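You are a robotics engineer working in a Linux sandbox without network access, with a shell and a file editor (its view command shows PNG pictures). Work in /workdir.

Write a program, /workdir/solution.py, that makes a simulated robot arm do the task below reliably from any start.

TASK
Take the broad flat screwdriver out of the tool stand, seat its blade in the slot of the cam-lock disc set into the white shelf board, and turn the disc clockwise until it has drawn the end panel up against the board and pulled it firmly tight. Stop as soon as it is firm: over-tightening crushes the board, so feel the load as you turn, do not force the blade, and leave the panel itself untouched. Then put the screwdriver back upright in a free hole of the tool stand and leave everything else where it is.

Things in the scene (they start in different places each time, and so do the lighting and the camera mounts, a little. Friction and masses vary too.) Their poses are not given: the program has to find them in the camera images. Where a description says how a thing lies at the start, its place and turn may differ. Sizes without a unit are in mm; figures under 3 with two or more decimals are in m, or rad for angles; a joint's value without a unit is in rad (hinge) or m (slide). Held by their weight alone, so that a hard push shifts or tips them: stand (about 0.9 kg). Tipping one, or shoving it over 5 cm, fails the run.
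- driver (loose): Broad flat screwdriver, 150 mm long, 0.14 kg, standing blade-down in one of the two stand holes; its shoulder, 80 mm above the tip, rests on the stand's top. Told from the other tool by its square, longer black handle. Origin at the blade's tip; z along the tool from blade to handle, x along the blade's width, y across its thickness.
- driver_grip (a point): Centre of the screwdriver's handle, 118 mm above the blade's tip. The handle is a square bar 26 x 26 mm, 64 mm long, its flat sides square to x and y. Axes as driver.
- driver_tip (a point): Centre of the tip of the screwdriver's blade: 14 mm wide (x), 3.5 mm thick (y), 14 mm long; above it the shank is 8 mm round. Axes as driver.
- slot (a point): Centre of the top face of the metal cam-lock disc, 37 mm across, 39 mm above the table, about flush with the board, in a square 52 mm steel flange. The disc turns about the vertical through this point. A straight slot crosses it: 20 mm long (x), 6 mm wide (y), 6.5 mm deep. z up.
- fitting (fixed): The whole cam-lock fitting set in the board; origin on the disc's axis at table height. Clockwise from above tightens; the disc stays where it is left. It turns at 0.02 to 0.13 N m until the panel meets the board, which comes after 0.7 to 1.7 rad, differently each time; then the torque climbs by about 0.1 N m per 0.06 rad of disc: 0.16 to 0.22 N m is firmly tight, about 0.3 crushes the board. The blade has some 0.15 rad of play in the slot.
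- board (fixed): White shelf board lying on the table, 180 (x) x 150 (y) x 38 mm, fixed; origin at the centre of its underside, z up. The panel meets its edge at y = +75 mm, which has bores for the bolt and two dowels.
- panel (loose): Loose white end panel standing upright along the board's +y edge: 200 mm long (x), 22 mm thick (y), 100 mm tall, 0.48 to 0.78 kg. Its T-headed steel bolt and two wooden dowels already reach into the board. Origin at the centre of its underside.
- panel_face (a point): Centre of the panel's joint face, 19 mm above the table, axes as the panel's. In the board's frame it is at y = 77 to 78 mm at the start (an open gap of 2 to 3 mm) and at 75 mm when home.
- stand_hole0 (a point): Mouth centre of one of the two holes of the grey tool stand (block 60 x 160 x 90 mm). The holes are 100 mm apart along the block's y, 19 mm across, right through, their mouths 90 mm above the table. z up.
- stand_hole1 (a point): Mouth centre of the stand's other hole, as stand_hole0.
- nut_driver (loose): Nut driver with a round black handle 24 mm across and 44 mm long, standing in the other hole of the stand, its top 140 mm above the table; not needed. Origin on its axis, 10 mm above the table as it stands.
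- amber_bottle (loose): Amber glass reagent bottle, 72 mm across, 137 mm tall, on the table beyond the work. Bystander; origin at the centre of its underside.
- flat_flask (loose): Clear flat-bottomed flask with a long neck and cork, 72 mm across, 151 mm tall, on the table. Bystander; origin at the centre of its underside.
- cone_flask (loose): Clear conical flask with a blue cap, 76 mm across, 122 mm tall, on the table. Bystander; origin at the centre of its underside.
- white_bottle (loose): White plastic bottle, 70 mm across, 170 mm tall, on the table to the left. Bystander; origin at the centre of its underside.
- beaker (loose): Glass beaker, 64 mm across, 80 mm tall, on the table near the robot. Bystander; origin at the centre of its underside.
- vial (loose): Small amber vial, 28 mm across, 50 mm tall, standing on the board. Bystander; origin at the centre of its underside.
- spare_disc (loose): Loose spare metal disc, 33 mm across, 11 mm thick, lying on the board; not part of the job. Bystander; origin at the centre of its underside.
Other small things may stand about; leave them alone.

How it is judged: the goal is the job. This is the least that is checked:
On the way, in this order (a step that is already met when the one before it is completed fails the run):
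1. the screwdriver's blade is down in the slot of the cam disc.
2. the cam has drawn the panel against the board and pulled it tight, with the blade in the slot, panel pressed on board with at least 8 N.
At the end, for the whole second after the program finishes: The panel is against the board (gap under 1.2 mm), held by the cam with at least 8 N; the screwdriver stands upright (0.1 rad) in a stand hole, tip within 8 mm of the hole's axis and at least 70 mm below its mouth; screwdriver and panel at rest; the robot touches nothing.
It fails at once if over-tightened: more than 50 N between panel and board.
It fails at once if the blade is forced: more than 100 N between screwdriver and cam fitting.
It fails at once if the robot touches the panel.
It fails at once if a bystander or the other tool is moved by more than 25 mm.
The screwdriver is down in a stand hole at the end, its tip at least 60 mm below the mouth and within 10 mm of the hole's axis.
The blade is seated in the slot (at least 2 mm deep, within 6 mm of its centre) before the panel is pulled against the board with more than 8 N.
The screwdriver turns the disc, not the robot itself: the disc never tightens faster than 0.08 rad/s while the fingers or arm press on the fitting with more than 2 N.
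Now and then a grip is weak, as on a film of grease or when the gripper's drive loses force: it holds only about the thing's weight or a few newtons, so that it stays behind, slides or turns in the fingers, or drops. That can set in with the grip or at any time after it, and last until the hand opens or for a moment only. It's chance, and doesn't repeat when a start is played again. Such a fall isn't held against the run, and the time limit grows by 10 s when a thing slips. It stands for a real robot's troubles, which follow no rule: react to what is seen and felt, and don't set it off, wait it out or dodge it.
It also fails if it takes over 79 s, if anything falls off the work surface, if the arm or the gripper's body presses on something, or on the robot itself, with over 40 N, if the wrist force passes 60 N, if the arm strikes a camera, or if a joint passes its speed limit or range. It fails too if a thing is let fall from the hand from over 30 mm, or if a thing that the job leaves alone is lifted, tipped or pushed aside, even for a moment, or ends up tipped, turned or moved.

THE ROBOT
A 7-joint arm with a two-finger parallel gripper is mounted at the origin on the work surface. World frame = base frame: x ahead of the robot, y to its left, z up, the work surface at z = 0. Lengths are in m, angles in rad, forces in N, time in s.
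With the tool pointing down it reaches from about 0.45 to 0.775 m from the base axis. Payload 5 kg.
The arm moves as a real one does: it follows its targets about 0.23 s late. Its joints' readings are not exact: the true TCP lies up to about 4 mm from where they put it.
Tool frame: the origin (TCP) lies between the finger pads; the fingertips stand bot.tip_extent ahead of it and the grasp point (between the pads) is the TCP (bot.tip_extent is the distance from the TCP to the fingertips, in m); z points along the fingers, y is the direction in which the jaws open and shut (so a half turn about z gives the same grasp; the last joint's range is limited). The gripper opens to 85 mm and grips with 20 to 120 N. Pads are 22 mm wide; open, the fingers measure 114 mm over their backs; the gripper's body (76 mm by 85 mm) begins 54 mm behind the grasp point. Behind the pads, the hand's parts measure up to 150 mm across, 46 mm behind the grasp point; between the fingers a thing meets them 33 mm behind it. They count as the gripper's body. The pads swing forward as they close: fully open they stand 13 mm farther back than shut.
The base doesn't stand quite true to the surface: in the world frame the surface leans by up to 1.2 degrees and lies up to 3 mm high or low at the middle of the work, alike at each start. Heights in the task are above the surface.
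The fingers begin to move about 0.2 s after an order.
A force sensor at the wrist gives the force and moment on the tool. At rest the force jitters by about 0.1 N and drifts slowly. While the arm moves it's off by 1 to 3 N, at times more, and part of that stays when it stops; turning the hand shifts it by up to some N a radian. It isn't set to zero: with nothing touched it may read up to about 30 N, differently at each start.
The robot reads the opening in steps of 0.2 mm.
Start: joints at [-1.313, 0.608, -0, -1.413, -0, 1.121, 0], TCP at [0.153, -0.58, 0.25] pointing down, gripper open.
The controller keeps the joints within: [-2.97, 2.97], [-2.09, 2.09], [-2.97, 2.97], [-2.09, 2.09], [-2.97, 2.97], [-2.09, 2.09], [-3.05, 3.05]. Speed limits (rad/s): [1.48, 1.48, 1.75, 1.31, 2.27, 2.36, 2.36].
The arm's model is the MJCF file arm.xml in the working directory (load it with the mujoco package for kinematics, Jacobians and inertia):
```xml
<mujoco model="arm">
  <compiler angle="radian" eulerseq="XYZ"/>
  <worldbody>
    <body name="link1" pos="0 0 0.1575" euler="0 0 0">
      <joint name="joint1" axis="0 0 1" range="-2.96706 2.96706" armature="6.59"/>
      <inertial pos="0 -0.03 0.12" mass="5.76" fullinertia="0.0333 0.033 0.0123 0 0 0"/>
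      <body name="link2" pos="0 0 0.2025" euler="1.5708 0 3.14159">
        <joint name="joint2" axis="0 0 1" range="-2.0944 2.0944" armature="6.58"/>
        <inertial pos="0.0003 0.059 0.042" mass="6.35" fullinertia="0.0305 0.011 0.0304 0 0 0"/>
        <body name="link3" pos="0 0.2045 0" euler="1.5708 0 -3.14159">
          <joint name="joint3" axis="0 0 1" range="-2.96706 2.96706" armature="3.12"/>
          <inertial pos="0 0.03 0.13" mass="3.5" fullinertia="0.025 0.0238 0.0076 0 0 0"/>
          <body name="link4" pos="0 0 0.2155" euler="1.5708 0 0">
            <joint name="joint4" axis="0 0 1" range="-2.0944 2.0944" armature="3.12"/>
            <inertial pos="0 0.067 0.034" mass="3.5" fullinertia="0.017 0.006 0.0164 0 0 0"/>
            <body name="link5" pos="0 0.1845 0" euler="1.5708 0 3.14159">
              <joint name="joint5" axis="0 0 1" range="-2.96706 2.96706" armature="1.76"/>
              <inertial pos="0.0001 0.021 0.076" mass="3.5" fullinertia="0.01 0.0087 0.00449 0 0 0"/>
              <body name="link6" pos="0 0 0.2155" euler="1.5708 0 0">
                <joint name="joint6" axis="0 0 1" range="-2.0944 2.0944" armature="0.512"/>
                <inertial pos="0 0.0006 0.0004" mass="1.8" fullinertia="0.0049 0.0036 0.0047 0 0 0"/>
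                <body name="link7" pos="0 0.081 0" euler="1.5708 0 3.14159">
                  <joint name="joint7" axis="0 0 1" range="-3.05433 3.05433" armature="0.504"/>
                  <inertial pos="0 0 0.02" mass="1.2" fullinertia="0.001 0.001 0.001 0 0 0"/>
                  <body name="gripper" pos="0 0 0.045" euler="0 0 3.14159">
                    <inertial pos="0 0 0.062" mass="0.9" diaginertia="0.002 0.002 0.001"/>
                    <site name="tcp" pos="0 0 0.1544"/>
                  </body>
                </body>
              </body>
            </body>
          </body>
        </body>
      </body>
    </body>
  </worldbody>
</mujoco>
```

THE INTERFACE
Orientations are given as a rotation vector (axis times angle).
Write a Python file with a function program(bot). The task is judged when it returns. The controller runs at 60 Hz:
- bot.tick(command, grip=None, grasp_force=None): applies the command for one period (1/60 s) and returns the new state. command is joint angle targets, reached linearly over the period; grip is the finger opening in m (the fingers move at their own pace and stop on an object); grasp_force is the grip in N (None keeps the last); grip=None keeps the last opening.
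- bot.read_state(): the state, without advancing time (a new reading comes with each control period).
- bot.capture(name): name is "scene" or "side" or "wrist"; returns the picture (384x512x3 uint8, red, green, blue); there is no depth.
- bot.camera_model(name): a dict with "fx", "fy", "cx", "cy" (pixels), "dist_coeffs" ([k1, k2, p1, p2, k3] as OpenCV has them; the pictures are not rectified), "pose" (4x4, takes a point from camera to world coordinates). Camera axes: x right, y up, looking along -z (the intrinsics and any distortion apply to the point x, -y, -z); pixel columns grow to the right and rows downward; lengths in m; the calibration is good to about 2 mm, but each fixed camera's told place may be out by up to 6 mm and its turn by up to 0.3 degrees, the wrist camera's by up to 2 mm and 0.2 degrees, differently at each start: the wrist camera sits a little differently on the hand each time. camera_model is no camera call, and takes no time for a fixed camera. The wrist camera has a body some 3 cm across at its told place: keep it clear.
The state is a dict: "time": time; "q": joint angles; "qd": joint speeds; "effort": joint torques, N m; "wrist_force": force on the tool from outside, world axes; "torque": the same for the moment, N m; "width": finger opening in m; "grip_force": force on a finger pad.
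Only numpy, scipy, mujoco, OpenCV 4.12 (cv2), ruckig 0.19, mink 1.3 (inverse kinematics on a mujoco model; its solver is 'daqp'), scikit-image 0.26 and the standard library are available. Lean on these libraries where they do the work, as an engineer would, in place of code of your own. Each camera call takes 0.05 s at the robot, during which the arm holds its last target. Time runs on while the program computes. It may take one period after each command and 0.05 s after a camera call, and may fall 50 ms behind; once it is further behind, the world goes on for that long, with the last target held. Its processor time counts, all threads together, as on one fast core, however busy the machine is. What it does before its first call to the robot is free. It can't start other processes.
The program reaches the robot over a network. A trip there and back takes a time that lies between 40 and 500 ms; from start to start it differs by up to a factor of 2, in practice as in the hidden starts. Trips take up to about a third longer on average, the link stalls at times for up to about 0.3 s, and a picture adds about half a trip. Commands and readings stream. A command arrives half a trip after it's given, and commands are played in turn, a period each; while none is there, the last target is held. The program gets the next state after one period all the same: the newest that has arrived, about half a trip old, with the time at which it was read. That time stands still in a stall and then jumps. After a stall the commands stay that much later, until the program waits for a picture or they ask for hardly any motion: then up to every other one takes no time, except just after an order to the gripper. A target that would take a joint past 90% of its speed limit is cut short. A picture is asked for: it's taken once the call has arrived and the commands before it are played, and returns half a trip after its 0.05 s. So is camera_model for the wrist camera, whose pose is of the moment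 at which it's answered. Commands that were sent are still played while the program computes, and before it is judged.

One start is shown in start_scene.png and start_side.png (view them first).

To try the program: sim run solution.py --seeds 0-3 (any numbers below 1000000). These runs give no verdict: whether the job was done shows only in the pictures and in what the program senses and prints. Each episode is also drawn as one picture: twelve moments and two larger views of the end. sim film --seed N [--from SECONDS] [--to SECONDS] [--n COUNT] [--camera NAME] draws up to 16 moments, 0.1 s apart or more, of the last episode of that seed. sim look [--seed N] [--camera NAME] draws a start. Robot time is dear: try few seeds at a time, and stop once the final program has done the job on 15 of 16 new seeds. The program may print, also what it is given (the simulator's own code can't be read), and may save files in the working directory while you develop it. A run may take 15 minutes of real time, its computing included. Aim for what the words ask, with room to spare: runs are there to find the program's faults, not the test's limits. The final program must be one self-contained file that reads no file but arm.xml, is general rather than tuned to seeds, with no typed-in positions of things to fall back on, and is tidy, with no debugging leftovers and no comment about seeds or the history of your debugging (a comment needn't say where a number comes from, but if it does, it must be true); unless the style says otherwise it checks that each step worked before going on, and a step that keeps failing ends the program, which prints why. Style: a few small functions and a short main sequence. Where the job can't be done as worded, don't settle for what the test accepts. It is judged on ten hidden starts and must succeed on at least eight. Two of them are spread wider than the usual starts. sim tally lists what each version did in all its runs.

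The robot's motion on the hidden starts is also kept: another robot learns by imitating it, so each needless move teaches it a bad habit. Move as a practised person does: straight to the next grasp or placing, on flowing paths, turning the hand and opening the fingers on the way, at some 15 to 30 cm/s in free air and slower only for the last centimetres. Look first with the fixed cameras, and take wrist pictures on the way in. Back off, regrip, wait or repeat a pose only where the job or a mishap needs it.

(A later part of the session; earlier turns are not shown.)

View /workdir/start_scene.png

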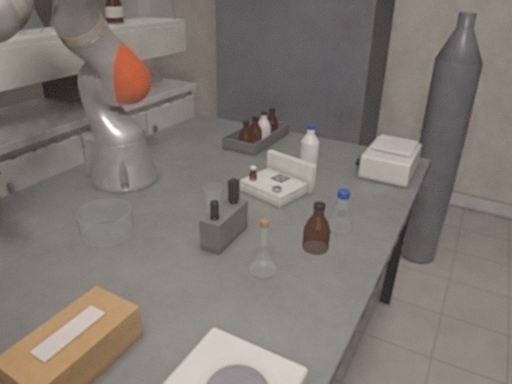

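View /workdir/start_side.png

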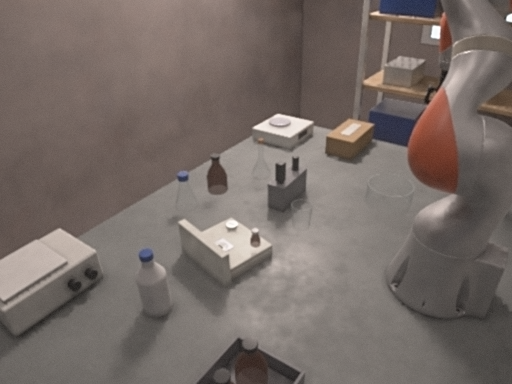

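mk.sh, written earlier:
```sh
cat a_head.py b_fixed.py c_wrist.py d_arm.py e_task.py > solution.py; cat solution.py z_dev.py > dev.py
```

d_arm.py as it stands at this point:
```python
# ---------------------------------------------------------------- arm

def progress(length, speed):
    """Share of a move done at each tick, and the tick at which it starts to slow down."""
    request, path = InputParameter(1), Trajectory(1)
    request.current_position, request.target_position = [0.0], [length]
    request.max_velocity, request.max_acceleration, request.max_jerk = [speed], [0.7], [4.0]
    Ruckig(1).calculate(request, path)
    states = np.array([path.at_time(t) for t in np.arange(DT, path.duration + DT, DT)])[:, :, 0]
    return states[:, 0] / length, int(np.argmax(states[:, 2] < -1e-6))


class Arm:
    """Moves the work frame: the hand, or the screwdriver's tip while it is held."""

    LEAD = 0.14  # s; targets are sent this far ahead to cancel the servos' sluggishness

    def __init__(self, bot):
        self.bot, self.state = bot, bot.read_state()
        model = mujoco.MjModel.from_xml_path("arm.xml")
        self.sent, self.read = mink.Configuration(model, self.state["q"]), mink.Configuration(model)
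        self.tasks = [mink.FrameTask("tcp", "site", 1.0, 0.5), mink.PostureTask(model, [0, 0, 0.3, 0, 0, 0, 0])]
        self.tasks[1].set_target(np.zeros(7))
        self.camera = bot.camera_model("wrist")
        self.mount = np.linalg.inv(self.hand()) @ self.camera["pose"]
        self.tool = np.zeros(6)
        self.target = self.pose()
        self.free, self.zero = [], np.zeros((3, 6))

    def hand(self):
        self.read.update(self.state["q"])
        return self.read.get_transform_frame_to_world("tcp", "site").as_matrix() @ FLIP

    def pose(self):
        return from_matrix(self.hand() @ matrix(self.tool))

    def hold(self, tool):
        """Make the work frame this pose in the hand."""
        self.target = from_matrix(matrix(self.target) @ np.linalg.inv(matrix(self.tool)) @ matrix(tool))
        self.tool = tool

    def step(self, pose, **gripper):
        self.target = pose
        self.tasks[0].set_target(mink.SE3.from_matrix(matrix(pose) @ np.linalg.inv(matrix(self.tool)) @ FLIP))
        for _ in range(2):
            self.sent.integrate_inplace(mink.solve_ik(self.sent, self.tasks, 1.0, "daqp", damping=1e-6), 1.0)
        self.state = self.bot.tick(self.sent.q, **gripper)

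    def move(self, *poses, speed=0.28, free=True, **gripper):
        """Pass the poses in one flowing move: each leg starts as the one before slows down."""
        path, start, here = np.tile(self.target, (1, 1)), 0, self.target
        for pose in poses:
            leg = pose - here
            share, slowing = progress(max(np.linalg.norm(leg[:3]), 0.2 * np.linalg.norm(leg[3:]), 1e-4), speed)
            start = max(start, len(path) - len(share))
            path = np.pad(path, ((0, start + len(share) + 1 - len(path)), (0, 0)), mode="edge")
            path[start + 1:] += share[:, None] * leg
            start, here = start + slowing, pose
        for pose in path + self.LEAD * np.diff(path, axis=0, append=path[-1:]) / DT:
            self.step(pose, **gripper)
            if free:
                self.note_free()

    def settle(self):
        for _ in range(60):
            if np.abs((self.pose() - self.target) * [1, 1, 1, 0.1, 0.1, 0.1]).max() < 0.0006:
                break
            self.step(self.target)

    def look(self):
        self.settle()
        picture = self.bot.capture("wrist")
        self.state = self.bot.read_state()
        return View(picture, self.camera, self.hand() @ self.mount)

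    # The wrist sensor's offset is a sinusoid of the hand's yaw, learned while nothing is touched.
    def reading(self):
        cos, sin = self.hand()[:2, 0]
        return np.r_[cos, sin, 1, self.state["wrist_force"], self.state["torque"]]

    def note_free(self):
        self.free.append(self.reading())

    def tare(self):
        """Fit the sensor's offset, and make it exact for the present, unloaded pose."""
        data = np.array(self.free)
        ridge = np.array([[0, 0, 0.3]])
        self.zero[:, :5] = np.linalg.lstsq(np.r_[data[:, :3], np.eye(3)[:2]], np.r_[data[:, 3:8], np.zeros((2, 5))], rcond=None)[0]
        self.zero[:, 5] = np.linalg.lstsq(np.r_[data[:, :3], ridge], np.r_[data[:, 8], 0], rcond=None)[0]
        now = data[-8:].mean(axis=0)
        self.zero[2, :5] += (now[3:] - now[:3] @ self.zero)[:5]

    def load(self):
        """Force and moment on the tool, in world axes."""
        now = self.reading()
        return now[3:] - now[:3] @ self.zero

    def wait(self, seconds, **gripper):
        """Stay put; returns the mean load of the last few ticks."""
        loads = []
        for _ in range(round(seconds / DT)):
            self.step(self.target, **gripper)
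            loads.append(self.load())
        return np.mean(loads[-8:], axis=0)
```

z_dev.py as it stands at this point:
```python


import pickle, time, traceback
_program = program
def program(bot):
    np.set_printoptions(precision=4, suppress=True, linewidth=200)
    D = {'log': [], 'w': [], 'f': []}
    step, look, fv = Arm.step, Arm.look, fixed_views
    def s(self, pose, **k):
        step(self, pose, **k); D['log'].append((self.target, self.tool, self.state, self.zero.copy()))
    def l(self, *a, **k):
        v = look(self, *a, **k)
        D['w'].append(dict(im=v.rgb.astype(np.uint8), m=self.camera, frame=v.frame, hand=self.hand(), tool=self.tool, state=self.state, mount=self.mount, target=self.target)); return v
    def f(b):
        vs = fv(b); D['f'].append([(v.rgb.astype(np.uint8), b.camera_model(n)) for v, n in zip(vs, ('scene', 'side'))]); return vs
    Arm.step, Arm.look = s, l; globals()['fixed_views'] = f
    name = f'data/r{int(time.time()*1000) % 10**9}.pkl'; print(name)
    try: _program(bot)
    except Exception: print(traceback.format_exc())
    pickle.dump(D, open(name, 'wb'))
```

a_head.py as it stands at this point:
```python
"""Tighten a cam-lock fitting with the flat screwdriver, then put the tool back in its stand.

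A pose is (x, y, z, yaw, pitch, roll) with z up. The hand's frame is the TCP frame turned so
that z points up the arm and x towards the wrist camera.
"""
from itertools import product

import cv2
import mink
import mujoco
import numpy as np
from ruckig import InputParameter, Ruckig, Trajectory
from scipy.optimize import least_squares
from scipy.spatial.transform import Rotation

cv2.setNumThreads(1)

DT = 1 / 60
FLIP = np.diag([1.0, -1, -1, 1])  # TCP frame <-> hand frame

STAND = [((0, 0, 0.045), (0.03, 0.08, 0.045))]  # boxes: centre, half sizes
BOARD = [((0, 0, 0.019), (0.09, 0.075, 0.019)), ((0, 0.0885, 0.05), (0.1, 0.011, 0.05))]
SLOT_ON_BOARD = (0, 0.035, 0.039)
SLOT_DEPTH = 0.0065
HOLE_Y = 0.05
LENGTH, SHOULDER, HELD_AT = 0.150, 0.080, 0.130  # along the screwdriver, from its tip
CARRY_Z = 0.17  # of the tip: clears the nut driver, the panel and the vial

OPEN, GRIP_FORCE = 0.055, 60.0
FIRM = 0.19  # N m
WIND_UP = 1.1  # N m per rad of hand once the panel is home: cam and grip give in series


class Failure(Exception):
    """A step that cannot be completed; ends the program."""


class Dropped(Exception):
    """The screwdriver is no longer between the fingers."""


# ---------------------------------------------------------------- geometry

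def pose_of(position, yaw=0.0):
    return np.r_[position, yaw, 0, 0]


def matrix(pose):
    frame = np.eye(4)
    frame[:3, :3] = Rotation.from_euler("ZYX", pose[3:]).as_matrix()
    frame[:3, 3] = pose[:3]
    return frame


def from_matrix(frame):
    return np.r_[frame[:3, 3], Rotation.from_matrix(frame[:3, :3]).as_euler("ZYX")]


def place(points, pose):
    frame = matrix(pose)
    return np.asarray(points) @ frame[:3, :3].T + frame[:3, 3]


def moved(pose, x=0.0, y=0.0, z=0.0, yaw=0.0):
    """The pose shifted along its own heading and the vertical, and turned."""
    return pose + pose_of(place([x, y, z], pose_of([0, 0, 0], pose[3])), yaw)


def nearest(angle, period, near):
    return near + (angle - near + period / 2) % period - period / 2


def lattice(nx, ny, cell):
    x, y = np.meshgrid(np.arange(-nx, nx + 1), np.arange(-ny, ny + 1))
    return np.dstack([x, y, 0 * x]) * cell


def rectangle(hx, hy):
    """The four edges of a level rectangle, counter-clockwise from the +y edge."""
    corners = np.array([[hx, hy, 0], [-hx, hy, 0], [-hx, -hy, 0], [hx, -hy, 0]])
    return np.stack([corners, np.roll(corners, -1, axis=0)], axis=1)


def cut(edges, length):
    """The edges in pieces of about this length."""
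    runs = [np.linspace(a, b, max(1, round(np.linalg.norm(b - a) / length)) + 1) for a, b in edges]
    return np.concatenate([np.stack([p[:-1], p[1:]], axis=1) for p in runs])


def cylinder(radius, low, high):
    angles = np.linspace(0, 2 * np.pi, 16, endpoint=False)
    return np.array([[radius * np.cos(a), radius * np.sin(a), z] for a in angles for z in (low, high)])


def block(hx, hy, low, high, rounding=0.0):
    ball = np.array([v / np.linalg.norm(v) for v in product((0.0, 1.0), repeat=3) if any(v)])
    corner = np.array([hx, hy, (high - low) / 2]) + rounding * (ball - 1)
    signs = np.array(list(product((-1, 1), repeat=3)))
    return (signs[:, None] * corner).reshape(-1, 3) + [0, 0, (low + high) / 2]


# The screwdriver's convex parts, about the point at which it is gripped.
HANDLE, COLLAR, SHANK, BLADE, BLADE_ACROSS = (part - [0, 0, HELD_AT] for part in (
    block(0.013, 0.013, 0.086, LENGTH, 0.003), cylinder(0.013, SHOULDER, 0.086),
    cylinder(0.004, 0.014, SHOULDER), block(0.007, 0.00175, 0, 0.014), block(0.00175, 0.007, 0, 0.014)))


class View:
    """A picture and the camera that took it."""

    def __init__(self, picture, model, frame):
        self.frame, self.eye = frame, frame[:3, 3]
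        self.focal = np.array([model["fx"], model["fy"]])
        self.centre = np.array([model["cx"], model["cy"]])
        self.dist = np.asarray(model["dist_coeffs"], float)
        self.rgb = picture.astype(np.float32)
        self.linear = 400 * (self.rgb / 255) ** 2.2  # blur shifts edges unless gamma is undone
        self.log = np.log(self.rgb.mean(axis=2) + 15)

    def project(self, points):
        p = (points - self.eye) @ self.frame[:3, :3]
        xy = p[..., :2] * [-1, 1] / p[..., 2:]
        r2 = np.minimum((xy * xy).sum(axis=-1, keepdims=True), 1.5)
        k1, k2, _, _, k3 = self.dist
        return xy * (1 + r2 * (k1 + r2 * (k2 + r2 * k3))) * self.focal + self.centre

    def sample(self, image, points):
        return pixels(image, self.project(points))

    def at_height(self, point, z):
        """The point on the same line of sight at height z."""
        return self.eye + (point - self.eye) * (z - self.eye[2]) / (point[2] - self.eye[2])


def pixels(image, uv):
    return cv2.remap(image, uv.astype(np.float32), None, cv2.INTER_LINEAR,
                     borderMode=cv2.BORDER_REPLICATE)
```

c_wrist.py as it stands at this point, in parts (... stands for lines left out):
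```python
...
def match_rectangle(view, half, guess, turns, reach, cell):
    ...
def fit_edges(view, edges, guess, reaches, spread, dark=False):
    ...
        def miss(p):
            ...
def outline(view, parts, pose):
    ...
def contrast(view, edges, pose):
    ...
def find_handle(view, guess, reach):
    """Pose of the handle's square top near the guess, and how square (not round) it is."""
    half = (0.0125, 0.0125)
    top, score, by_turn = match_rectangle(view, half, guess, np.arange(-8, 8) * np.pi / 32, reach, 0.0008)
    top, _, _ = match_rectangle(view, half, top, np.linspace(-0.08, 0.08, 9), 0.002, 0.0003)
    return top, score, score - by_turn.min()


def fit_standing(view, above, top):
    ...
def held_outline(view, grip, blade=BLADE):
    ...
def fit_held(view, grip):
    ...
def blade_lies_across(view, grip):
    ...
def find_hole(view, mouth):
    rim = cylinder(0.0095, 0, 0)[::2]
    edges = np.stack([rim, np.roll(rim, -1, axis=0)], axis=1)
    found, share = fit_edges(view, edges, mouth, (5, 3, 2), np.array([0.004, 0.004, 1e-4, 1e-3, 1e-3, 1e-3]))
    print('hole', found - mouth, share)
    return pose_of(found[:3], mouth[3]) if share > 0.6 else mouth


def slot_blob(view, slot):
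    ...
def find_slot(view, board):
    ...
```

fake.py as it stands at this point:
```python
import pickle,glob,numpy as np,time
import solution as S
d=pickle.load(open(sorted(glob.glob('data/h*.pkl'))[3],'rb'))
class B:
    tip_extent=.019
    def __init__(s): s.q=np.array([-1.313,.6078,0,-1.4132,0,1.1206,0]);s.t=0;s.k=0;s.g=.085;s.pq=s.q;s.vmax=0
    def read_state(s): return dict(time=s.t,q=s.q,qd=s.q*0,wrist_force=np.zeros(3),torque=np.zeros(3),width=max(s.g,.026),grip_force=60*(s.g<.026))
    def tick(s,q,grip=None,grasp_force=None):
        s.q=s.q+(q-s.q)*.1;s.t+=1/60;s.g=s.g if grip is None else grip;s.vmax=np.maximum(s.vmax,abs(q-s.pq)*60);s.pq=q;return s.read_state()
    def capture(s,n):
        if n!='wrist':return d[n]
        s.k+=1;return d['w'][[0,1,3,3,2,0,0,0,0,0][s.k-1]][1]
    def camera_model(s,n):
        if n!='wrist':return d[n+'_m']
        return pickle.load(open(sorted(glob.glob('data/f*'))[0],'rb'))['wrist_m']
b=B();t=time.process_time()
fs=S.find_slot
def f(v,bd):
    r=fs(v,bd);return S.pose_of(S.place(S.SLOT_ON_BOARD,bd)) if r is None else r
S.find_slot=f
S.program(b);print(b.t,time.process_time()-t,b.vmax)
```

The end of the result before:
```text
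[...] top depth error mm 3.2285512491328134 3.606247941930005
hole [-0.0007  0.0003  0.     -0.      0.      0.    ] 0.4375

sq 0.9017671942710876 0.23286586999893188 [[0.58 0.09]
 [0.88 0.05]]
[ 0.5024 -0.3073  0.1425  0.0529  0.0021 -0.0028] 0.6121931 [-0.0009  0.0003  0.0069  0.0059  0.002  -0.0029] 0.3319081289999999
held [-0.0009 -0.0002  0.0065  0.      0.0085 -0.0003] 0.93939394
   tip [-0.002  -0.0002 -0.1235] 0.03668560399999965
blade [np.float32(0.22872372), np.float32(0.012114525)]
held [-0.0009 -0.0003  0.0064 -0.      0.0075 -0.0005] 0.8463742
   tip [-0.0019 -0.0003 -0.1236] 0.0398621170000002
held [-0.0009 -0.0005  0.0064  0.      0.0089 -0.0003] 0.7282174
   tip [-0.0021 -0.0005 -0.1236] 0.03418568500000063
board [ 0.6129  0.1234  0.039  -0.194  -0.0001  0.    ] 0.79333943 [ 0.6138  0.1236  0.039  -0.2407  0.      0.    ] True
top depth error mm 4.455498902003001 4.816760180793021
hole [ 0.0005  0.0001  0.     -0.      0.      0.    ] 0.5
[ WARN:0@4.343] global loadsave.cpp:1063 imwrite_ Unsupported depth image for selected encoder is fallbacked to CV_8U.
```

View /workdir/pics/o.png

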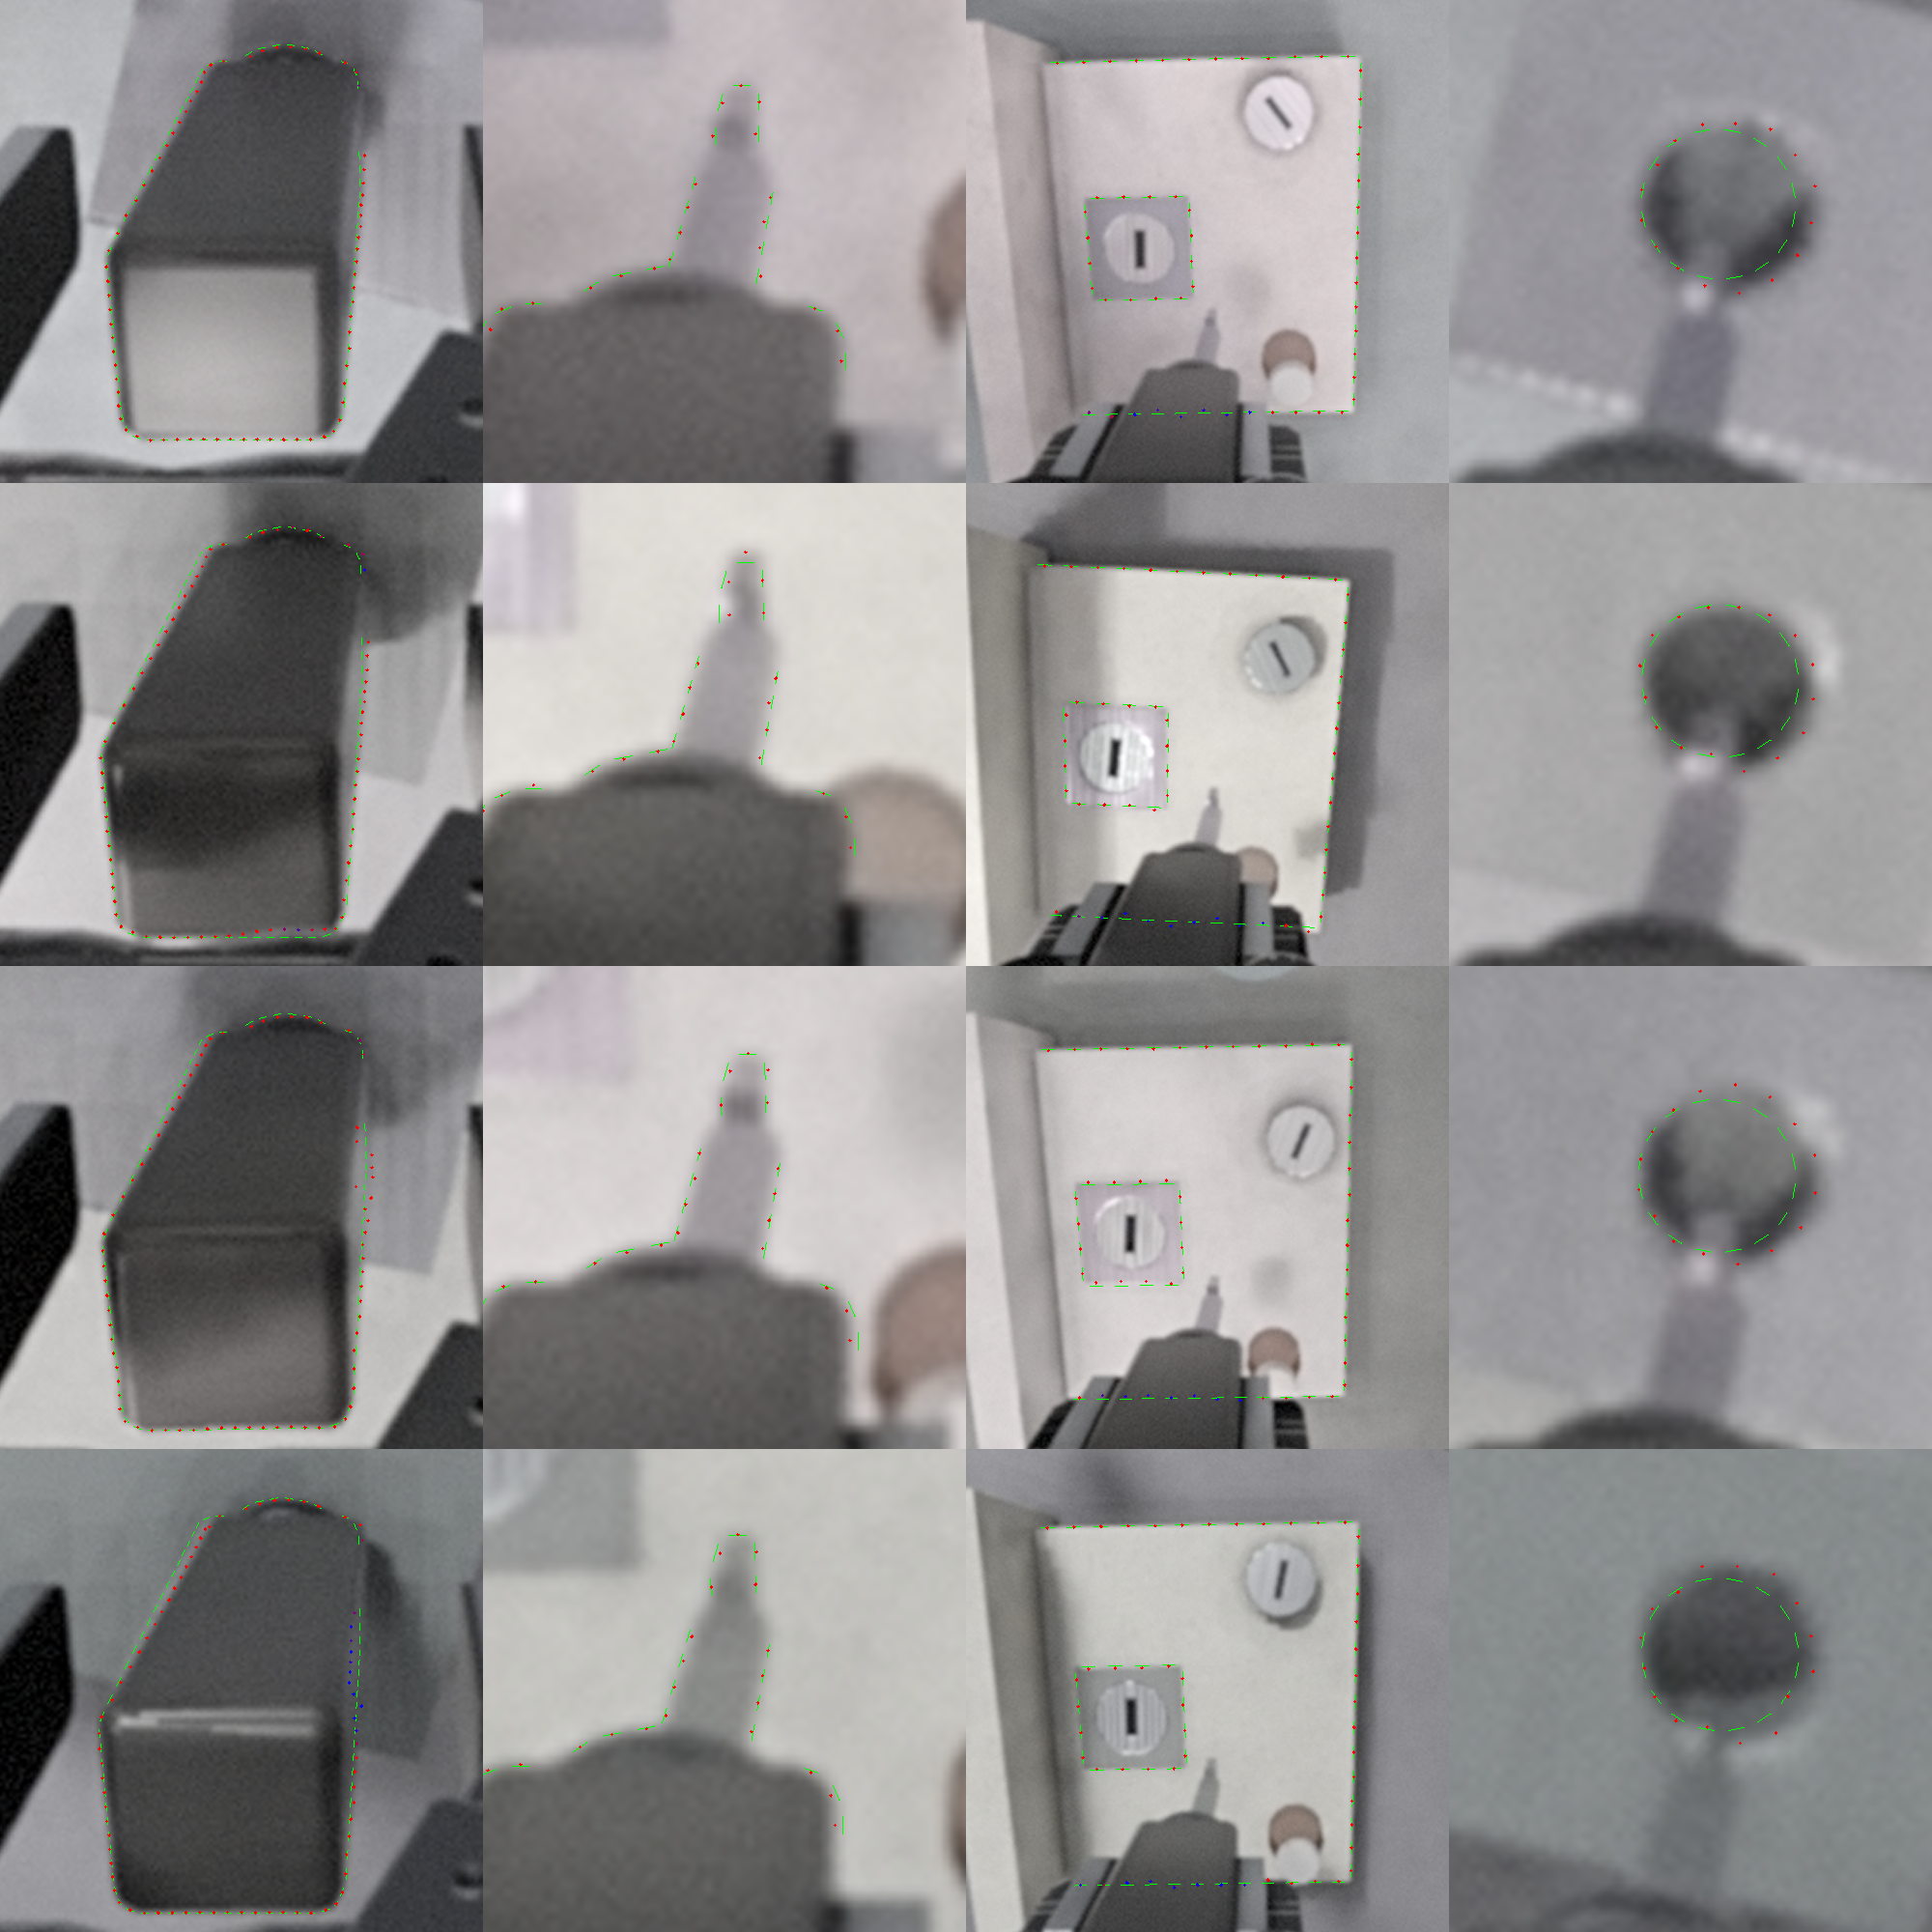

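```bash
cd /workdir; mkdir -p old; mv data/r*.pkl old/; sed -i 's/block(0.013, 0.013, 0.086/block(0.0127, 0.0127, 0.086/' a_head.py; sed -i 's/cylinder(0.0095, 0, 0)\[::2\]/cylinder(0.0105, 0, 0)[::2]  # the mouth is chamfered/; s/np.pi \/ 32, reach, 0.0008/np.pi \/ 32, reach, 0.001/' c_wrist.py
python - <<'E'
s=open('d_arm.py').read()
s=s.replace("        self.tool = np.zeros(6)\n","        self.grip, self.tool = None, np.zeros(6)\n")
a=s.index("    def hold");b=s.index("    def step")
s=s[:a]+'''    def hold(self, grip):
        """Note where the screwdriver's grip point is in the hand (None: the hand is empty)."""
        tool = np.zeros(6)
        if grip is not None:
            tool[:3] = place([0, 0, -HELD_AT], grip)
            tool[4] = grip[4] if abs(grip[4]) > 0.035 else 0
        self.target = from_matrix(matrix(self.target) @ np.linalg.inv(matrix(self.tool)) @ matrix(tool))
        self.grip, self.tool = grip, tool

'''+s[b:]
s=s.replace("""**gripper)

    def move""","""**gripper)
        if self.grip is not None and self.state["width"] < 0.02:
            self.hold(None)
            raise Dropped

    def move""")
s=s.replace("""        for pose in path + self.LEAD * np.diff(path, axis=0, append=path[-1:]) / DT:
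            self.step(pose, **gripper)
            if free:
                self.note_free()""","""        for k, pose in enumerate(path + self.LEAD * np.diff(path, axis=0, append=path[-1:]) / DT):
            self.step(pose, **gripper)
            if free and k > 30:
                self.free.append(self.reading())""")
s=s.replace('''    def look(self):
        self.settle()
        picture = self.bot.capture("wrist")
        self.state = self.bot.read_state()
        return View(picture, self.camera, self.hand() @ self.mount)
''','''    def picture(self):
        self.settle()
        picture = self.bot.capture("wrist")
        self.state = self.bot.read_state()
        return picture

    def view(self, picture):
        return View(picture, self.camera, self.hand() @ self.mount)
''')
a=s.index("    def note_free");b=s.index("    def load")
s=s[:a]+'''    def tare(self):
        """Fit the sensor's offset, and make it exact for the present, unloaded pose."""
        self.settle()
        for _ in range(10):
            self.step(self.target)
            self.free.append(self.reading())
        data = np.array(self.free)
        for k in range(6):
            prior = np.diag([0, 0, 0.3] if k == 5 else [1, 1, 0])  # the twist has hardly any constant part
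            self.zero[:, k] = np.linalg.lstsq(np.r_[data[:, :3], prior], np.r_[data[:, 3 + k], 0, 0, 0])[0]
        now = data[-10:].mean(axis=0)
        self.zero[2] += now[3:] - now[:3] @ self.zero

'''+s[b:]
open('d_arm.py','w').write(s)
s=open('z_dev.py').read()
s=s.replace("Arm.look","Arm.picture").replace("im=v.rgb.astype(np.uint8), m=self.camera, frame=v.frame","im=v, m=self.camera, frame=self.hand()@self.mount, grip=self.grip").replace("mount=self.mount,","mount=self.mount.copy(),")
s=s.replace("        step(self, pose, **k); D['log']","        try: step(self, pose, **k)\n        finally: D['log']")
open('z_dev.py','w').write(s)
E
cat > e_task.py <<'E'
# ---------------------------------------------------------------- the job

def at_height(pose, z):
    return np.r_[pose[:2], z, pose[3], 0, 0]


def carry(arm, goal):
    """Take the screwdriver up, across and down to the goal."""
    arm.move(at_height(arm.target, CARRY_Z), at_height(goal, CARRY_Z), goal)


def side_force(load):
    """Level force on the tip, from the moment at the wrist, which drifts far less than the force."""
    return np.array([-load[4], load[3]]) / 0.28


def gripping(arm):
    """Are the pads squarely and firmly on the handle's flats?"""
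    return abs(arm.state["width"] - 0.0255) < 0.0015 and arm.state["grip_force"] > 0.5 * GRIP_FORCE


def close_hand(arm):
    for _ in range(60):
        arm.step(arm.target, grip=0.0, grasp_force=GRIP_FORCE)
        if gripping(arm):
            return True
    return False


def open_hand(arm, width=OPEN):
    arm.hold(None)
    for _ in range(60):
        arm.step(arm.target, grip=width)
        if arm.state["width"] > min(width, 0.04) - 0.001:
            break


def press(arm, floor):
    """Creep down until the tip meets something (True) or reaches the height `floor`."""
    for _ in range(360):
        z = arm.pose()[2]
        if arm.load()[2] > 3.5:
            arm.step(at_height(arm.target, z))
            return True
        if z < floor:
            break
        # Never more than 1.6 mm ahead of the arm, so that a stalled link cannot build up force.
        arm.step(at_height(arm.target, max(arm.target[2] - 0.02 * DT, z - 0.0016)))
    return False


def sight_handle(arm, stand, yaw):
    """Move over the stand and find the top of the square handle, in either hole."""
    for side in (1, -1):
        guess = pose_of(place([0, side * HOLE_Y, 0.159], stand), yaw)
        arm.move(moved(guess, x=-0.015, z=0.085), grip=OPEN)
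        view = arm.view(arm.picture())
        top, score, squareness = find_handle(view, guess, 0.03)
        print('handle', top, score, squareness)
        if score > 0.78 and squareness > 0.13:
            return view, top
    raise Failure("the screwdriver is not to be seen in the stand")


def pick_up(arm, stand, yaw):
    """Grip the screwdriver; returns the pose of its tip as it stands in the hole."""
    for _ in range(3):
        above, top = sight_handle(arm, stand, yaw)
        grasp = moved(top, z=HELD_AT - LENGTH + 0.003)
        arm.move(moved(grasp, z=0.05), grasp)
        standing, share = fit_standing(arm.view(arm.picture()), above, top)
        grip = from_matrix(np.linalg.inv(arm.hand()) @ matrix(standing))
        print('standing', standing, share, grip)
        if share > 0.3 and close_hand(arm):
            arm.hold(grip * [1, 0, 1, 0, 0, 0])
            return arm.target
        open_hand(arm)
        arm.move(moved(arm.target, z=0.06))
    raise Failure("cannot get a square, firm grip on the handle")


def inspect(arm, calibrate=False):
    """Take a wrist picture and update the screwdriver's place in the hand.

    Returns the view, and whether the grip has stayed as it was."""
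    picture = arm.picture()
    grip = fit_held(View(picture, arm.camera, arm.mount), arm.grip)
    if grip is None:
        raise Failure("the screwdriver's place in the hand cannot be made out")
    steady = abs(grip[2] - arm.grip[2]) < 0.004 and abs(grip[4] - arm.grip[4]) < 0.06
    if calibrate:  # the jaws centre the handle, so any offset between them is the camera's
        arm.mount[1, 3] -= place([0, 0, -HELD_AT], grip)[1]
    if calibrate or not steady or np.linalg.norm(place([0, 0, -HELD_AT], grip) - arm.tool[:3]) > 0.0015:
        arm.hold(grip * [1, 0, 1, 0, 1, 0])
    return arm.view(picture), steady


def approach_slot(arm, board, turned):
    """Bring the blade just above the slot; returns the slot, or None if the grip must be renewed."""
    guess = pose_of(place(SLOT_ON_BOARD, board), board[3])
    carry(arm, moved(guess, x=-0.02, y=-0.048, z=0.095))
    view, steady = inspect(arm, calibrate=True)
    if not steady:
        return None
    blade_lies_across(View(view.rgb, arm.camera, arm.mount), arm.grip)
    slot = find_slot(view, board)
    if slot is None:
        raise Failure("the slot is not to be seen")
    slot[3] = nearest(slot[3], np.pi, np.arctan2(slot[1], slot[0]) + 0.7 - turned)
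    arm.move(moved(slot, x=-0.017, z=0.04))
    view, steady = inspect(arm)
    closer, ok = slot_blob(view, slot)
    print('slot', closer, ok)
    return (closer if ok else slot) if steady else None


def seat(arm, slot):
    """Lower the blade into the slot, feeling for it sideways if it lands on the disc."""
    arm.move(moved(slot, z=0.015), moved(slot, z=0.004), speed=0.12)
    arm.tare()
    first = None
    for aside in (0.0018, -0.0018, 0.0034, -0.0034, 0):
        if not press(arm, slot[2] - SLOT_DEPTH - 0.006):
            return False
        touch = arm.target
        first = first or touch[2]
        print('depth', slot[2] - touch[2], arm.state['time'])
        if touch[2] < slot[2] - 0.0045 or touch[2] < first - 0.004:
            return True
        arm.move(moved(touch, z=0.0012), at_height(moved(slot, y=aside), touch[2] + 0.0012), free=False)
        if np.linalg.norm(side_force(arm.wait(0.35))) > 1.0:  # a wall: it is in the slot after all
            arm.move(touch, free=False)
            return True
    return False


def turn(arm, free_turn):
    """Turn clockwise, pressing lightly and yielding sideways, until firm (True) or slipping."""
    start, load = arm.pose(), np.zeros(6)
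    yaw = start[3]
    for _ in range(round(20 / DT)):
        now = arm.pose()
        load += 0.25 * (arm.load() - load)
        yaw += 0.25 * (now[3] - yaw)
        if load[5] > FIRM - 0.008:
            return True
        if not gripping(arm) or now[2] < start[2] - 0.002 or start[3] - yaw > 2.3:
            return False
        # Only as far ahead as would just reach FIRM if the panel met the board this instant.
        limit = min(yaw - max((FIRM + 0.005 - load[5]) / WIND_UP, 0.012), start[3] - free_turn)
        pose = arm.target.copy()
        pose[3] -= np.clip(pose[3] - limit, 0, 0.7 * DT)
        pose[:2] += np.clip(0.0006 * side_force(load), -0.003, 0.003) * DT
        pose[2] += 0.0001 * (load[2] - 8) * DT
        arm.step(pose)
    return False


def tighten(arm, free_turn):
    """Turn until firm, then ease off to check the torque against the unloaded reading."""
    for _ in range(3):
        if not turn(arm, free_turn):
            print('turn failed', arm.state)
            return False
        tight = arm.wait(0.35)[5]
        arm.move(moved(arm.target, z=0.0008, yaw=0.15), free=False)
        slack = arm.wait(0.3)[5]
        print('tight', tight, slack, arm.target[3], arm.state['time'])
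        if tight - slack > 0.165:
            return True
        arm.zero[2, 5] += slack
        free_turn = 0
    return False


def put_back(arm, home):
    """Stand the screwdriver in its hole and let go."""
    mouth = moved(home, z=SHOULDER)
    carry(arm, moved(mouth, x=-0.015, z=0.045))
    view, _ = inspect(arm)
    mouth = find_hole(view, mouth)
    arm.move(moved(mouth, z=0.02), speed=0.12) if False else None
    for x, y in ((0, 0), (0.003, 0), (-0.003, 0), (0, 0.004), (0, -0.004), (0.006, 0), (-0.006, 0)):
        arm.move(moved(mouth, x, y, 0.012), moved(mouth, x, y, 0.003), speed=0.12)
        arm.tare()
        if not press(arm, mouth[2] - 0.003):
            break
        print('blocked')
    else:
        raise Failure("the blade does not go into the stand's hole")
    arm.move(at_height(arm.target, home[2] + 0.003), speed=0.15, free=False)
    arm.settle()
    print('side', side_force(arm.load()))
    print('down', press(arm, home[2] - 0.006), arm.pose()[2] - home[2])
    open_hand(arm)
    arm.move(moved(arm.target, z=0.065))
    top, score, squareness = find_handle(arm.view(arm.picture()), moved(home, z=LENGTH - 0.001), 0.008)
    print('left', top - home, score, squareness)


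def program(bot):
    arm = Arm(bot)
    stand, board = survey(bot)
    home = pick_up(arm, stand, nearest(stand[3], np.pi, 0))
    slot = approach_slot(arm, board, 0)
    if slot is not None and seat(arm, slot):
        tighten(arm, 0.6)
    put_back(arm, home)
E
sh mk.sh; sed -i 's/^S.program(b)/S.fit_held=lambda v,g:g;fh=S.find_handle;S.find_handle=lambda v,g,r:(g,1,1);fst=S.fit_standing;S.fit_standing=lambda *a:(fst(*a)[0],1);S.seat0=S.seat;S.seat=lambda *a:S.seat0(*a) or 1\nS.program(b)/' fake.py; python fake.py && sim run dev.py --seeds 8-15
```

```text
handle [ 0.545      -0.32830127  0.159      -0.52359878  0.          0.        ] 1 1
standing [ 5.42666737e-01 -3.26373462e-01  1.30323957e-01 -5.25781134e-01
 -1.00027459e-04  5.62326743e-05] 1 [-3.01460429e-03  5.04099550e-04 -1.22328457e-02 -2.18180645e-03
 -1.00027452e-04  5.62325687e-05]
blade [np.float32(0.08532314), np.float32(-0.0144023895)]
board [ 6.09171701e-01  7.16715722e-02  3.72792496e-02 -3.07734596e-01
 -8.05856554e-06 -1.10381991e-06] 0.31477037 [ 0.61932889  0.06580975  0.03727925 -0.19148479  0.          0.        ] False
slot [ 0.61845927  0.09353968  0.039      -0.14927636  0.          0.        ] True
turn failed {'time': 10.850000000000119, 'q': array([ 1.46679075e-01,  7.65103091e-01, -2.58276937e-12, -1.37604307e+00,
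       -2.28009195e-06,  1.00044384e+00,  7.98062759e-01]), 'qd': array([ 0.,  0., -0., -0., -0.,  0.,  0.]), 'wrist_force': array([0., 0., 0.]), 'torque': array([0., 0., 0.]), 'width': 0.026, 'grip_force': 60}
hole [-7.31185052e-03  2.99853841e-03  3.79508709e-07  1.91011174e-09
 -7.73721505e-07 -5.52262147e-07] 0.6875
side [-0.  0.]
down False -0.006055219021378261
left [0.    0.    0.149 0.    0.    0.   ] 1 1
18.35000000000024 2.17539699 [5.31820772e-01 3.52328202e-01 2.46638793e-10 3.86228740e-01
 3.33753823e-06 6.15540205e-01 6.97899841e-01]
seed 8: ran (27.32 s, 0.77 s of it while the program computed)
  peaks (forces smoothed over 0.04 s; joint_speed as a share of its limit): {'wrist_N': 24.08, 'joint_speed': 0.43}
  printed:
    data/r216000554.pkl
    handle [ 0.475  -0.269   0.159  -0.4589  0.      0.    ] 0.9533825516700745 0.21030056476593018
    standing [ 0.4762 -0.2691  0.1445 -0.4483  0.003  -0.0047] 0.5984386 [ 0.0011  0.0004  0.0028  0.0106  0.0029 -0.0047]
    held [ 0.0011 -0.0006  0.0023 -0.      0.0127 -0.0005] 0.93333334
    blade [np.float32(0.22185382), np.float32(-0.01627387)]
    board [ 0.524   0.1168  0.0358  0.196   0.0001 -0.0001] 0.8528451 [0.5247 0.1168 0.0358 0.1245 0.     0.    ] True
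    held [ 0.0011  0.0002  0.0024  0.      0.0173 -0.0002] 0.8666667
    slot [0.525  0.1174 0.0358 0.1208 0.     0.    ] True
    depth 0.005428819117486439 12.0167
    tight 0.1893868204581623 0.0015214240524594716 -1.1106176628138107 17.6667
    held [ 0.0011  0.0002  0.0024  0.      0.0143 -0.0003] 0.93333334
    hole [-0.0011 -0.0007 -0.     -0.     -0.      0.    ] 1.0
    side [-0.0246  0.0449]
    down True -0.00037948159229006517
    left [ 0.0013 -0.0006  0.149   0.      0.      0.    ] 0.9575555920600891 0.1533840298652649
seed 9: ran (29.74 s, 0.65 s of it while the program computed)
  peaks (forces smoothed over 0.04 s; joint_speed as a share of its limit): {'wrist_N': 19.7, 'joint_speed': 0.77}
  printed:
    data/r216000690.pkl
    handle [ 0.5416 -0.1704  0.159   0.5701  0.      0.    ] 0.962083637714386 0.2350957989692688
    standing [ 0.5385 -0.1706  0.1386  0.5663 -0.0002  0.0006] 0.57081044 [-0.0027  0.0015 -0.0031 -0.0038 -0.0002  0.0006]
    held [-0.0025 -0.0006 -0.0032  0.     -0.0008 -0.0003] 0.8125
    blade [np.float32(0.2120901), np.float32(-0.012089264)]
    board [ 0.6049  0.1535  0.0364  0.1903 -0.     -0.0001] 0.73176295 [0.6052 0.1553 0.0364 0.1365 0.     0.    ] True
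    held [-0.0025 -0.0004 -0.0033  0.     -0.0071  0.0001] 0.6301539
    slot [0.605  0.156  0.0364 0.1202 0.     0.    ] True
    depth 0.01079736532429388 13.1833
    tight 0.19392372157350563 -0.0047158305466128035 -1.4695001664636411 20.0333
    held [-0.0024 -0.0001 -0.0031 -0.     -0.0034 -0.0001] 0.7878788
    hole [ 0.0009  0.001   0.      0.      0.     -0.    ] 1.0
    side [-0.0199 -0.0203]
    down True -3.387485017608549e-05
    left [0.0026 0.0021 0.149  0.     0.     0.    ] 0.9576873779296875 0.23526501655578613
seed 10: ran (26.88 s, 0.63 s of it while the program computed)
  peaks (forces smoothed over 0.04 s; joint_speed as a share of its limit): {'wrist_N': 19.04, 'joint_speed': 0.71}
  printed:
    data/r216000770.pkl
    handle [ 0.5059 -0.3113  0.159   0.6218  0.      0.    ] 0.9808371067047119 0.2844061255455017
    standing [ 0.5064 -0.3117  0.1428  0.6349  0.0026 -0.0039] 0.5985452 [ 0.0002 -0.0006  0.0011  0.013   0.0026 -0.004 ]
    held [ 0.0002  0.0005  0.0007  0.      0.0194 -0.0001] 0.9677419
    blade [np.float32(0.2260085), np.float32(0.009154055)]
    board [ 0.5015  0.1874  0.0339 -0.2495  0.0001 -0.0001] 0.7717159 [ 0.5013  0.1869  0.0339 -0.3323  0.      0.    ] True
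    held [ 0.0001 -0.0002  0.0008 -0.      0.0228  0.0002] 0.8888889
    slot [ 0.5014  0.1875  0.0339 -0.3322  0.      0.    ] True
    depth 0.006547337942801559 11.9667
    tight 0.1967845242626785 0.011799660326082706 -1.4166632733587219 17.2
    held [ 0.0001 -0.0002  0.0004 -0.      0.021   0.0001] 0.962963
    hole [-0.0005 -0.0016  0.      0.      0.     -0.    ] 1.0
    side [-0.0182 -0.0213]
    down True -0.00031221868326306024
    left [0.0021 0.001  0.149  0.     0.     0.    ] 0.9771409034729004 0.19930845499038696
seed 11: ran (17.58 s, 0.97 s of it while the program computed)
  peaks (forces smoothed over 0.04 s; joint_speed as a share of its limit): {'wrist_N': 15.18, 'joint_speed': 0.48}
  printed:
    data/r216000554.pkl
    handle [ 0.4871 -0.4454  0.159   0.2029  0.      0.    ] 0.9669070243835449 0.18699753284454346
    standing [ 0.4898 -0.4448  0.1457  0.2153  0.0034 -0.0055] 0.65226865 [ 0.0028 -0.      0.0041  0.0123  0.0033 -0.0056]
    held [ 0.0028 -0.0015  0.004   0.      0.0145 -0.0001] 0.53333336
    held again [0.0028 0.     0.0005 0.     0.05   0.    ] [ 0.0027 -0.001  -0.0001 -0.0001  0.0347 -0.0004] 0.9259259
    held [ 0.0027  0.      0.0005  0.      0.0309 -0.0003] 1.0
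    hole [-0.0015 -0.001   0.      0.      0.      0.    ] 1.0
    side [-0.0004  0.0603]
    down True -0.0005902073483024517
    left [ 0.0008  0.0006  0.149  -0.04    0.      0.    ] 0.9296943545341492 0.21189969778060913
seed 12: ran (27.3 s, 0.56 s of it while the program computed)
  peaks (forces smoothed over 0.04 s; joint_speed as a share of its limit): {'wrist_N': 16.32, 'joint_speed': 0.78}
  printed:
    data/r216037587.pkl
    handle [ 0.619  -0.1583  0.159   0.5505  0.      0.    ] 0.9087917804718018 0.14827334880828857
    standing [ 0.6184 -0.1577  0.1415  0.5329  0.0008  0.0004] 0.54290456 [-0.0002  0.0009 -0.0001 -0.0178  0.0007  0.0003]
    held [-0.0003 -0.0003 -0.0001 -0.      0.0175  0.0003] 0.8666667
    blade [np.float32(0.17059632), np.float32(-0.004278448)]
    board [ 0.5808  0.242   0.0345 -0.2299  0.     -0.    ] 0.8993878 [ 0.5804  0.2416  0.0345 -0.3246  0.      0.    ] True
    held [-0.0003  0.     -0.0001 -0.      0.0182  0.0004] 0.81148356
    slot [ 0.5804  0.2419  0.0345 -0.3303  0.      0.    ] True
    depth 0.006416480846671062 12.375
    tight 0.19131943700860565 0.004657147851868451 -1.470080288933023 17.9583
    held [-0.0003  0.0001 -0.0005 -0.      0.0187  0.0003] 0.9310345
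    hole [-0.0007 -0.0011  0.     -0.     -0.      0.    ] 0.9375
    side [-0.029  -0.0515]
    down True 7.621547887723401e-05
    left [0.0017 0.001  0.149  0.     0.     0.    ] 0.944757342338562 0.20186686515808105
seed 13: ran (29.64 s, 0.77 s of it while the program computed)
  peaks (forces smoothed over 0.04 s; joint_speed as a share of its limit): {'wrist_N': 25.25, 'joint_speed': 0.64}
  printed:
    data/r216058827.pkl
    handle [ 0.3645 -0.2913  0.159  -0.1513  0.      0.    ] 0.9596903324127197 0.2524328827857971
    standing [ 0.3656 -0.2917  0.1454 -0.1468  0.0027 -0.003 ] 0.5714286 [ 0.0011 -0.0002  0.0037  0.0044  0.0026 -0.0031]
    held [ 0.0011 -0.0015  0.0035 -0.      0.0078 -0.0001] 0.96666664
    blade [np.float32(0.1389657), np.float32(0.008118736)]
    board [ 0.6642  0.1196  0.0376 -0.1722 -0.0001 -0.    ] 0.65882504 [ 0.6644  0.1208  0.0376 -0.2169  0.      0.    ] True
    held [ 0.001  -0.0003  0.0034 -0.      0.0093  0.0001] 0.8413657
    slot [ 0.6642  0.1217  0.0376 -0.1848  0.      0.    ] True
    depth 0.007765580696760498 12.1583
    tight 0.20248522121295504 0.006141805736132773 -1.8896265712041354 19.225
    held [ 0.001  -0.0002  0.0034  0.      0.0072  0.0001] 0.8965517
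    hole [-0.0001  0.      0.      0.      0.     -0.    ] 1.0
    side [-0.0029 -0.0202]
    down True -0.00015536358017914642
    left [0.0018 0.0007 0.149  0.     0.     0.    ] 0.9750562906265259 0.17420673370361328
seed 14: ran (27.24 s, 0.71 s of it while the program computed)
  peaks (forces smoothed over 0.04 s; joint_speed as a share of its limit): {'wrist_N': 21.82, 'joint_speed': 0.61}
  printed:
    data/r216059343.pkl
    handle [ 0.4707 -0.2695  0.159   0.1698  0.      0.    ] 0.9455279111862183 0.17751455307006836
    standing [ 0.4698 -0.2693  0.1417  0.1714 -0.     -0.0007] 0.55714285 [-0.0009  0.0003  0.0001  0.0015 -0.0002 -0.0008]
    held [-0.0008 -0.0013 -0.0002 -0.      0.0014 -0.0002] 0.8666667
    blade [np.float32(0.21555328), np.float32(0.009050369)]
    board [ 0.6695  0.0603  0.0367  0.2451  0.0001 -0.0002] 0.93720096 [0.6697 0.0605 0.0367 0.2229 0.     0.    ] True
    held [-0.0008  0.     -0.0001  0.      0.      0.0001] 0.8908475
    slot [0.6698 0.061  0.0367 0.2277 0.     0.    ] True
    depth 0.008707207140465162 11.95
    tight 0.19002669356771604 0.007255823059527565 -1.1768193497762278 17.95
    held [-0.0008  0.0001 -0.0003 -0.      0.0034 -0.0001] 0.575792
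    hole [ 0.0009 -0.0001  0.     -0.      0.      0.    ] 0.875
    side [0.0166 0.0382]
    down True -0.00018988512751835773
    left [0.0025 0.0014 0.149  0.     0.     0.    ] 0.9333431124687195 0.16706937551498413
seed 15: ran (27.29 s, 0.72 s of it while the program computed)
  peaks (forces smoothed over 0.04 s; joint_speed as a share of its limit): {'wrist_N': 16.9, 'joint_speed': 0.8}
  printed:
    data/r216067406.pkl
    handle [ 0.6061 -0.1304  0.159   0.6418  0.      0.    ] 0.9105069637298584 0.15820151567459106
    standing [ 0.6061 -0.1302  0.1419  0.6334  0.0026 -0.0017] 0.5857143 [ 0.0001  0.0002  0.0003 -0.0085  0.0025 -0.0018]
    held [-0.      0.001   0.0004  0.      0.0235 -0.0001] 0.93333334
    blade [np.float32(0.23402262), np.float32(0.0034208829)]
    board [ 0.4797  0.2422  0.0343 -0.3219  0.0001 -0.0001] 0.90026146 [ 0.4797  0.242   0.0343 -0.3585  0.      0.    ] True
    held [-0.0001 -0.0001  0.0004  0.      0.0245  0.0001] 0.8148148
    slot [ 0.4794  0.2424  0.0343 -0.3521  0.      0.    ] True
    depth 0.004699062887259367 12.4083
    tight 0.18451057998948817 0.0015929666365631992 -1.5259851353816716 17.8417
    held [-0.      0.0002  0.0001  0.0001  0.0251  0.0001] 0.9259259
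    hole [-0.0001 -0.0027  0.     -0.      0.      0.    ] 0.875
    side [ 0.0006 -0.0265]
    down True 0.0003480618410583447
    left [0.0024 0.0002 0.149  0.     0.     0.    ] 0.964502215385437 0.16827088594436646
seed 8 drawn, picture: /workdir/pics/film_44_8.png
seed 9 drawn, picture: /workdir/pics/film_44_9.png
seed 10 drawn, picture: /workdir/pics/film_44_10.png
seed 11 drawn, picture: /workdir/pics/film_44_11.png
seed 12 drawn, picture: /workdir/pics/film_44_12.png
seed 13 drawn, picture: /workdir/pics/film_44_13.png
seed 14 drawn, picture: /workdir/pics/film_44_14.png
seed 15 drawn, picture: /workdir/pics/film_44_15.png
8 run
```

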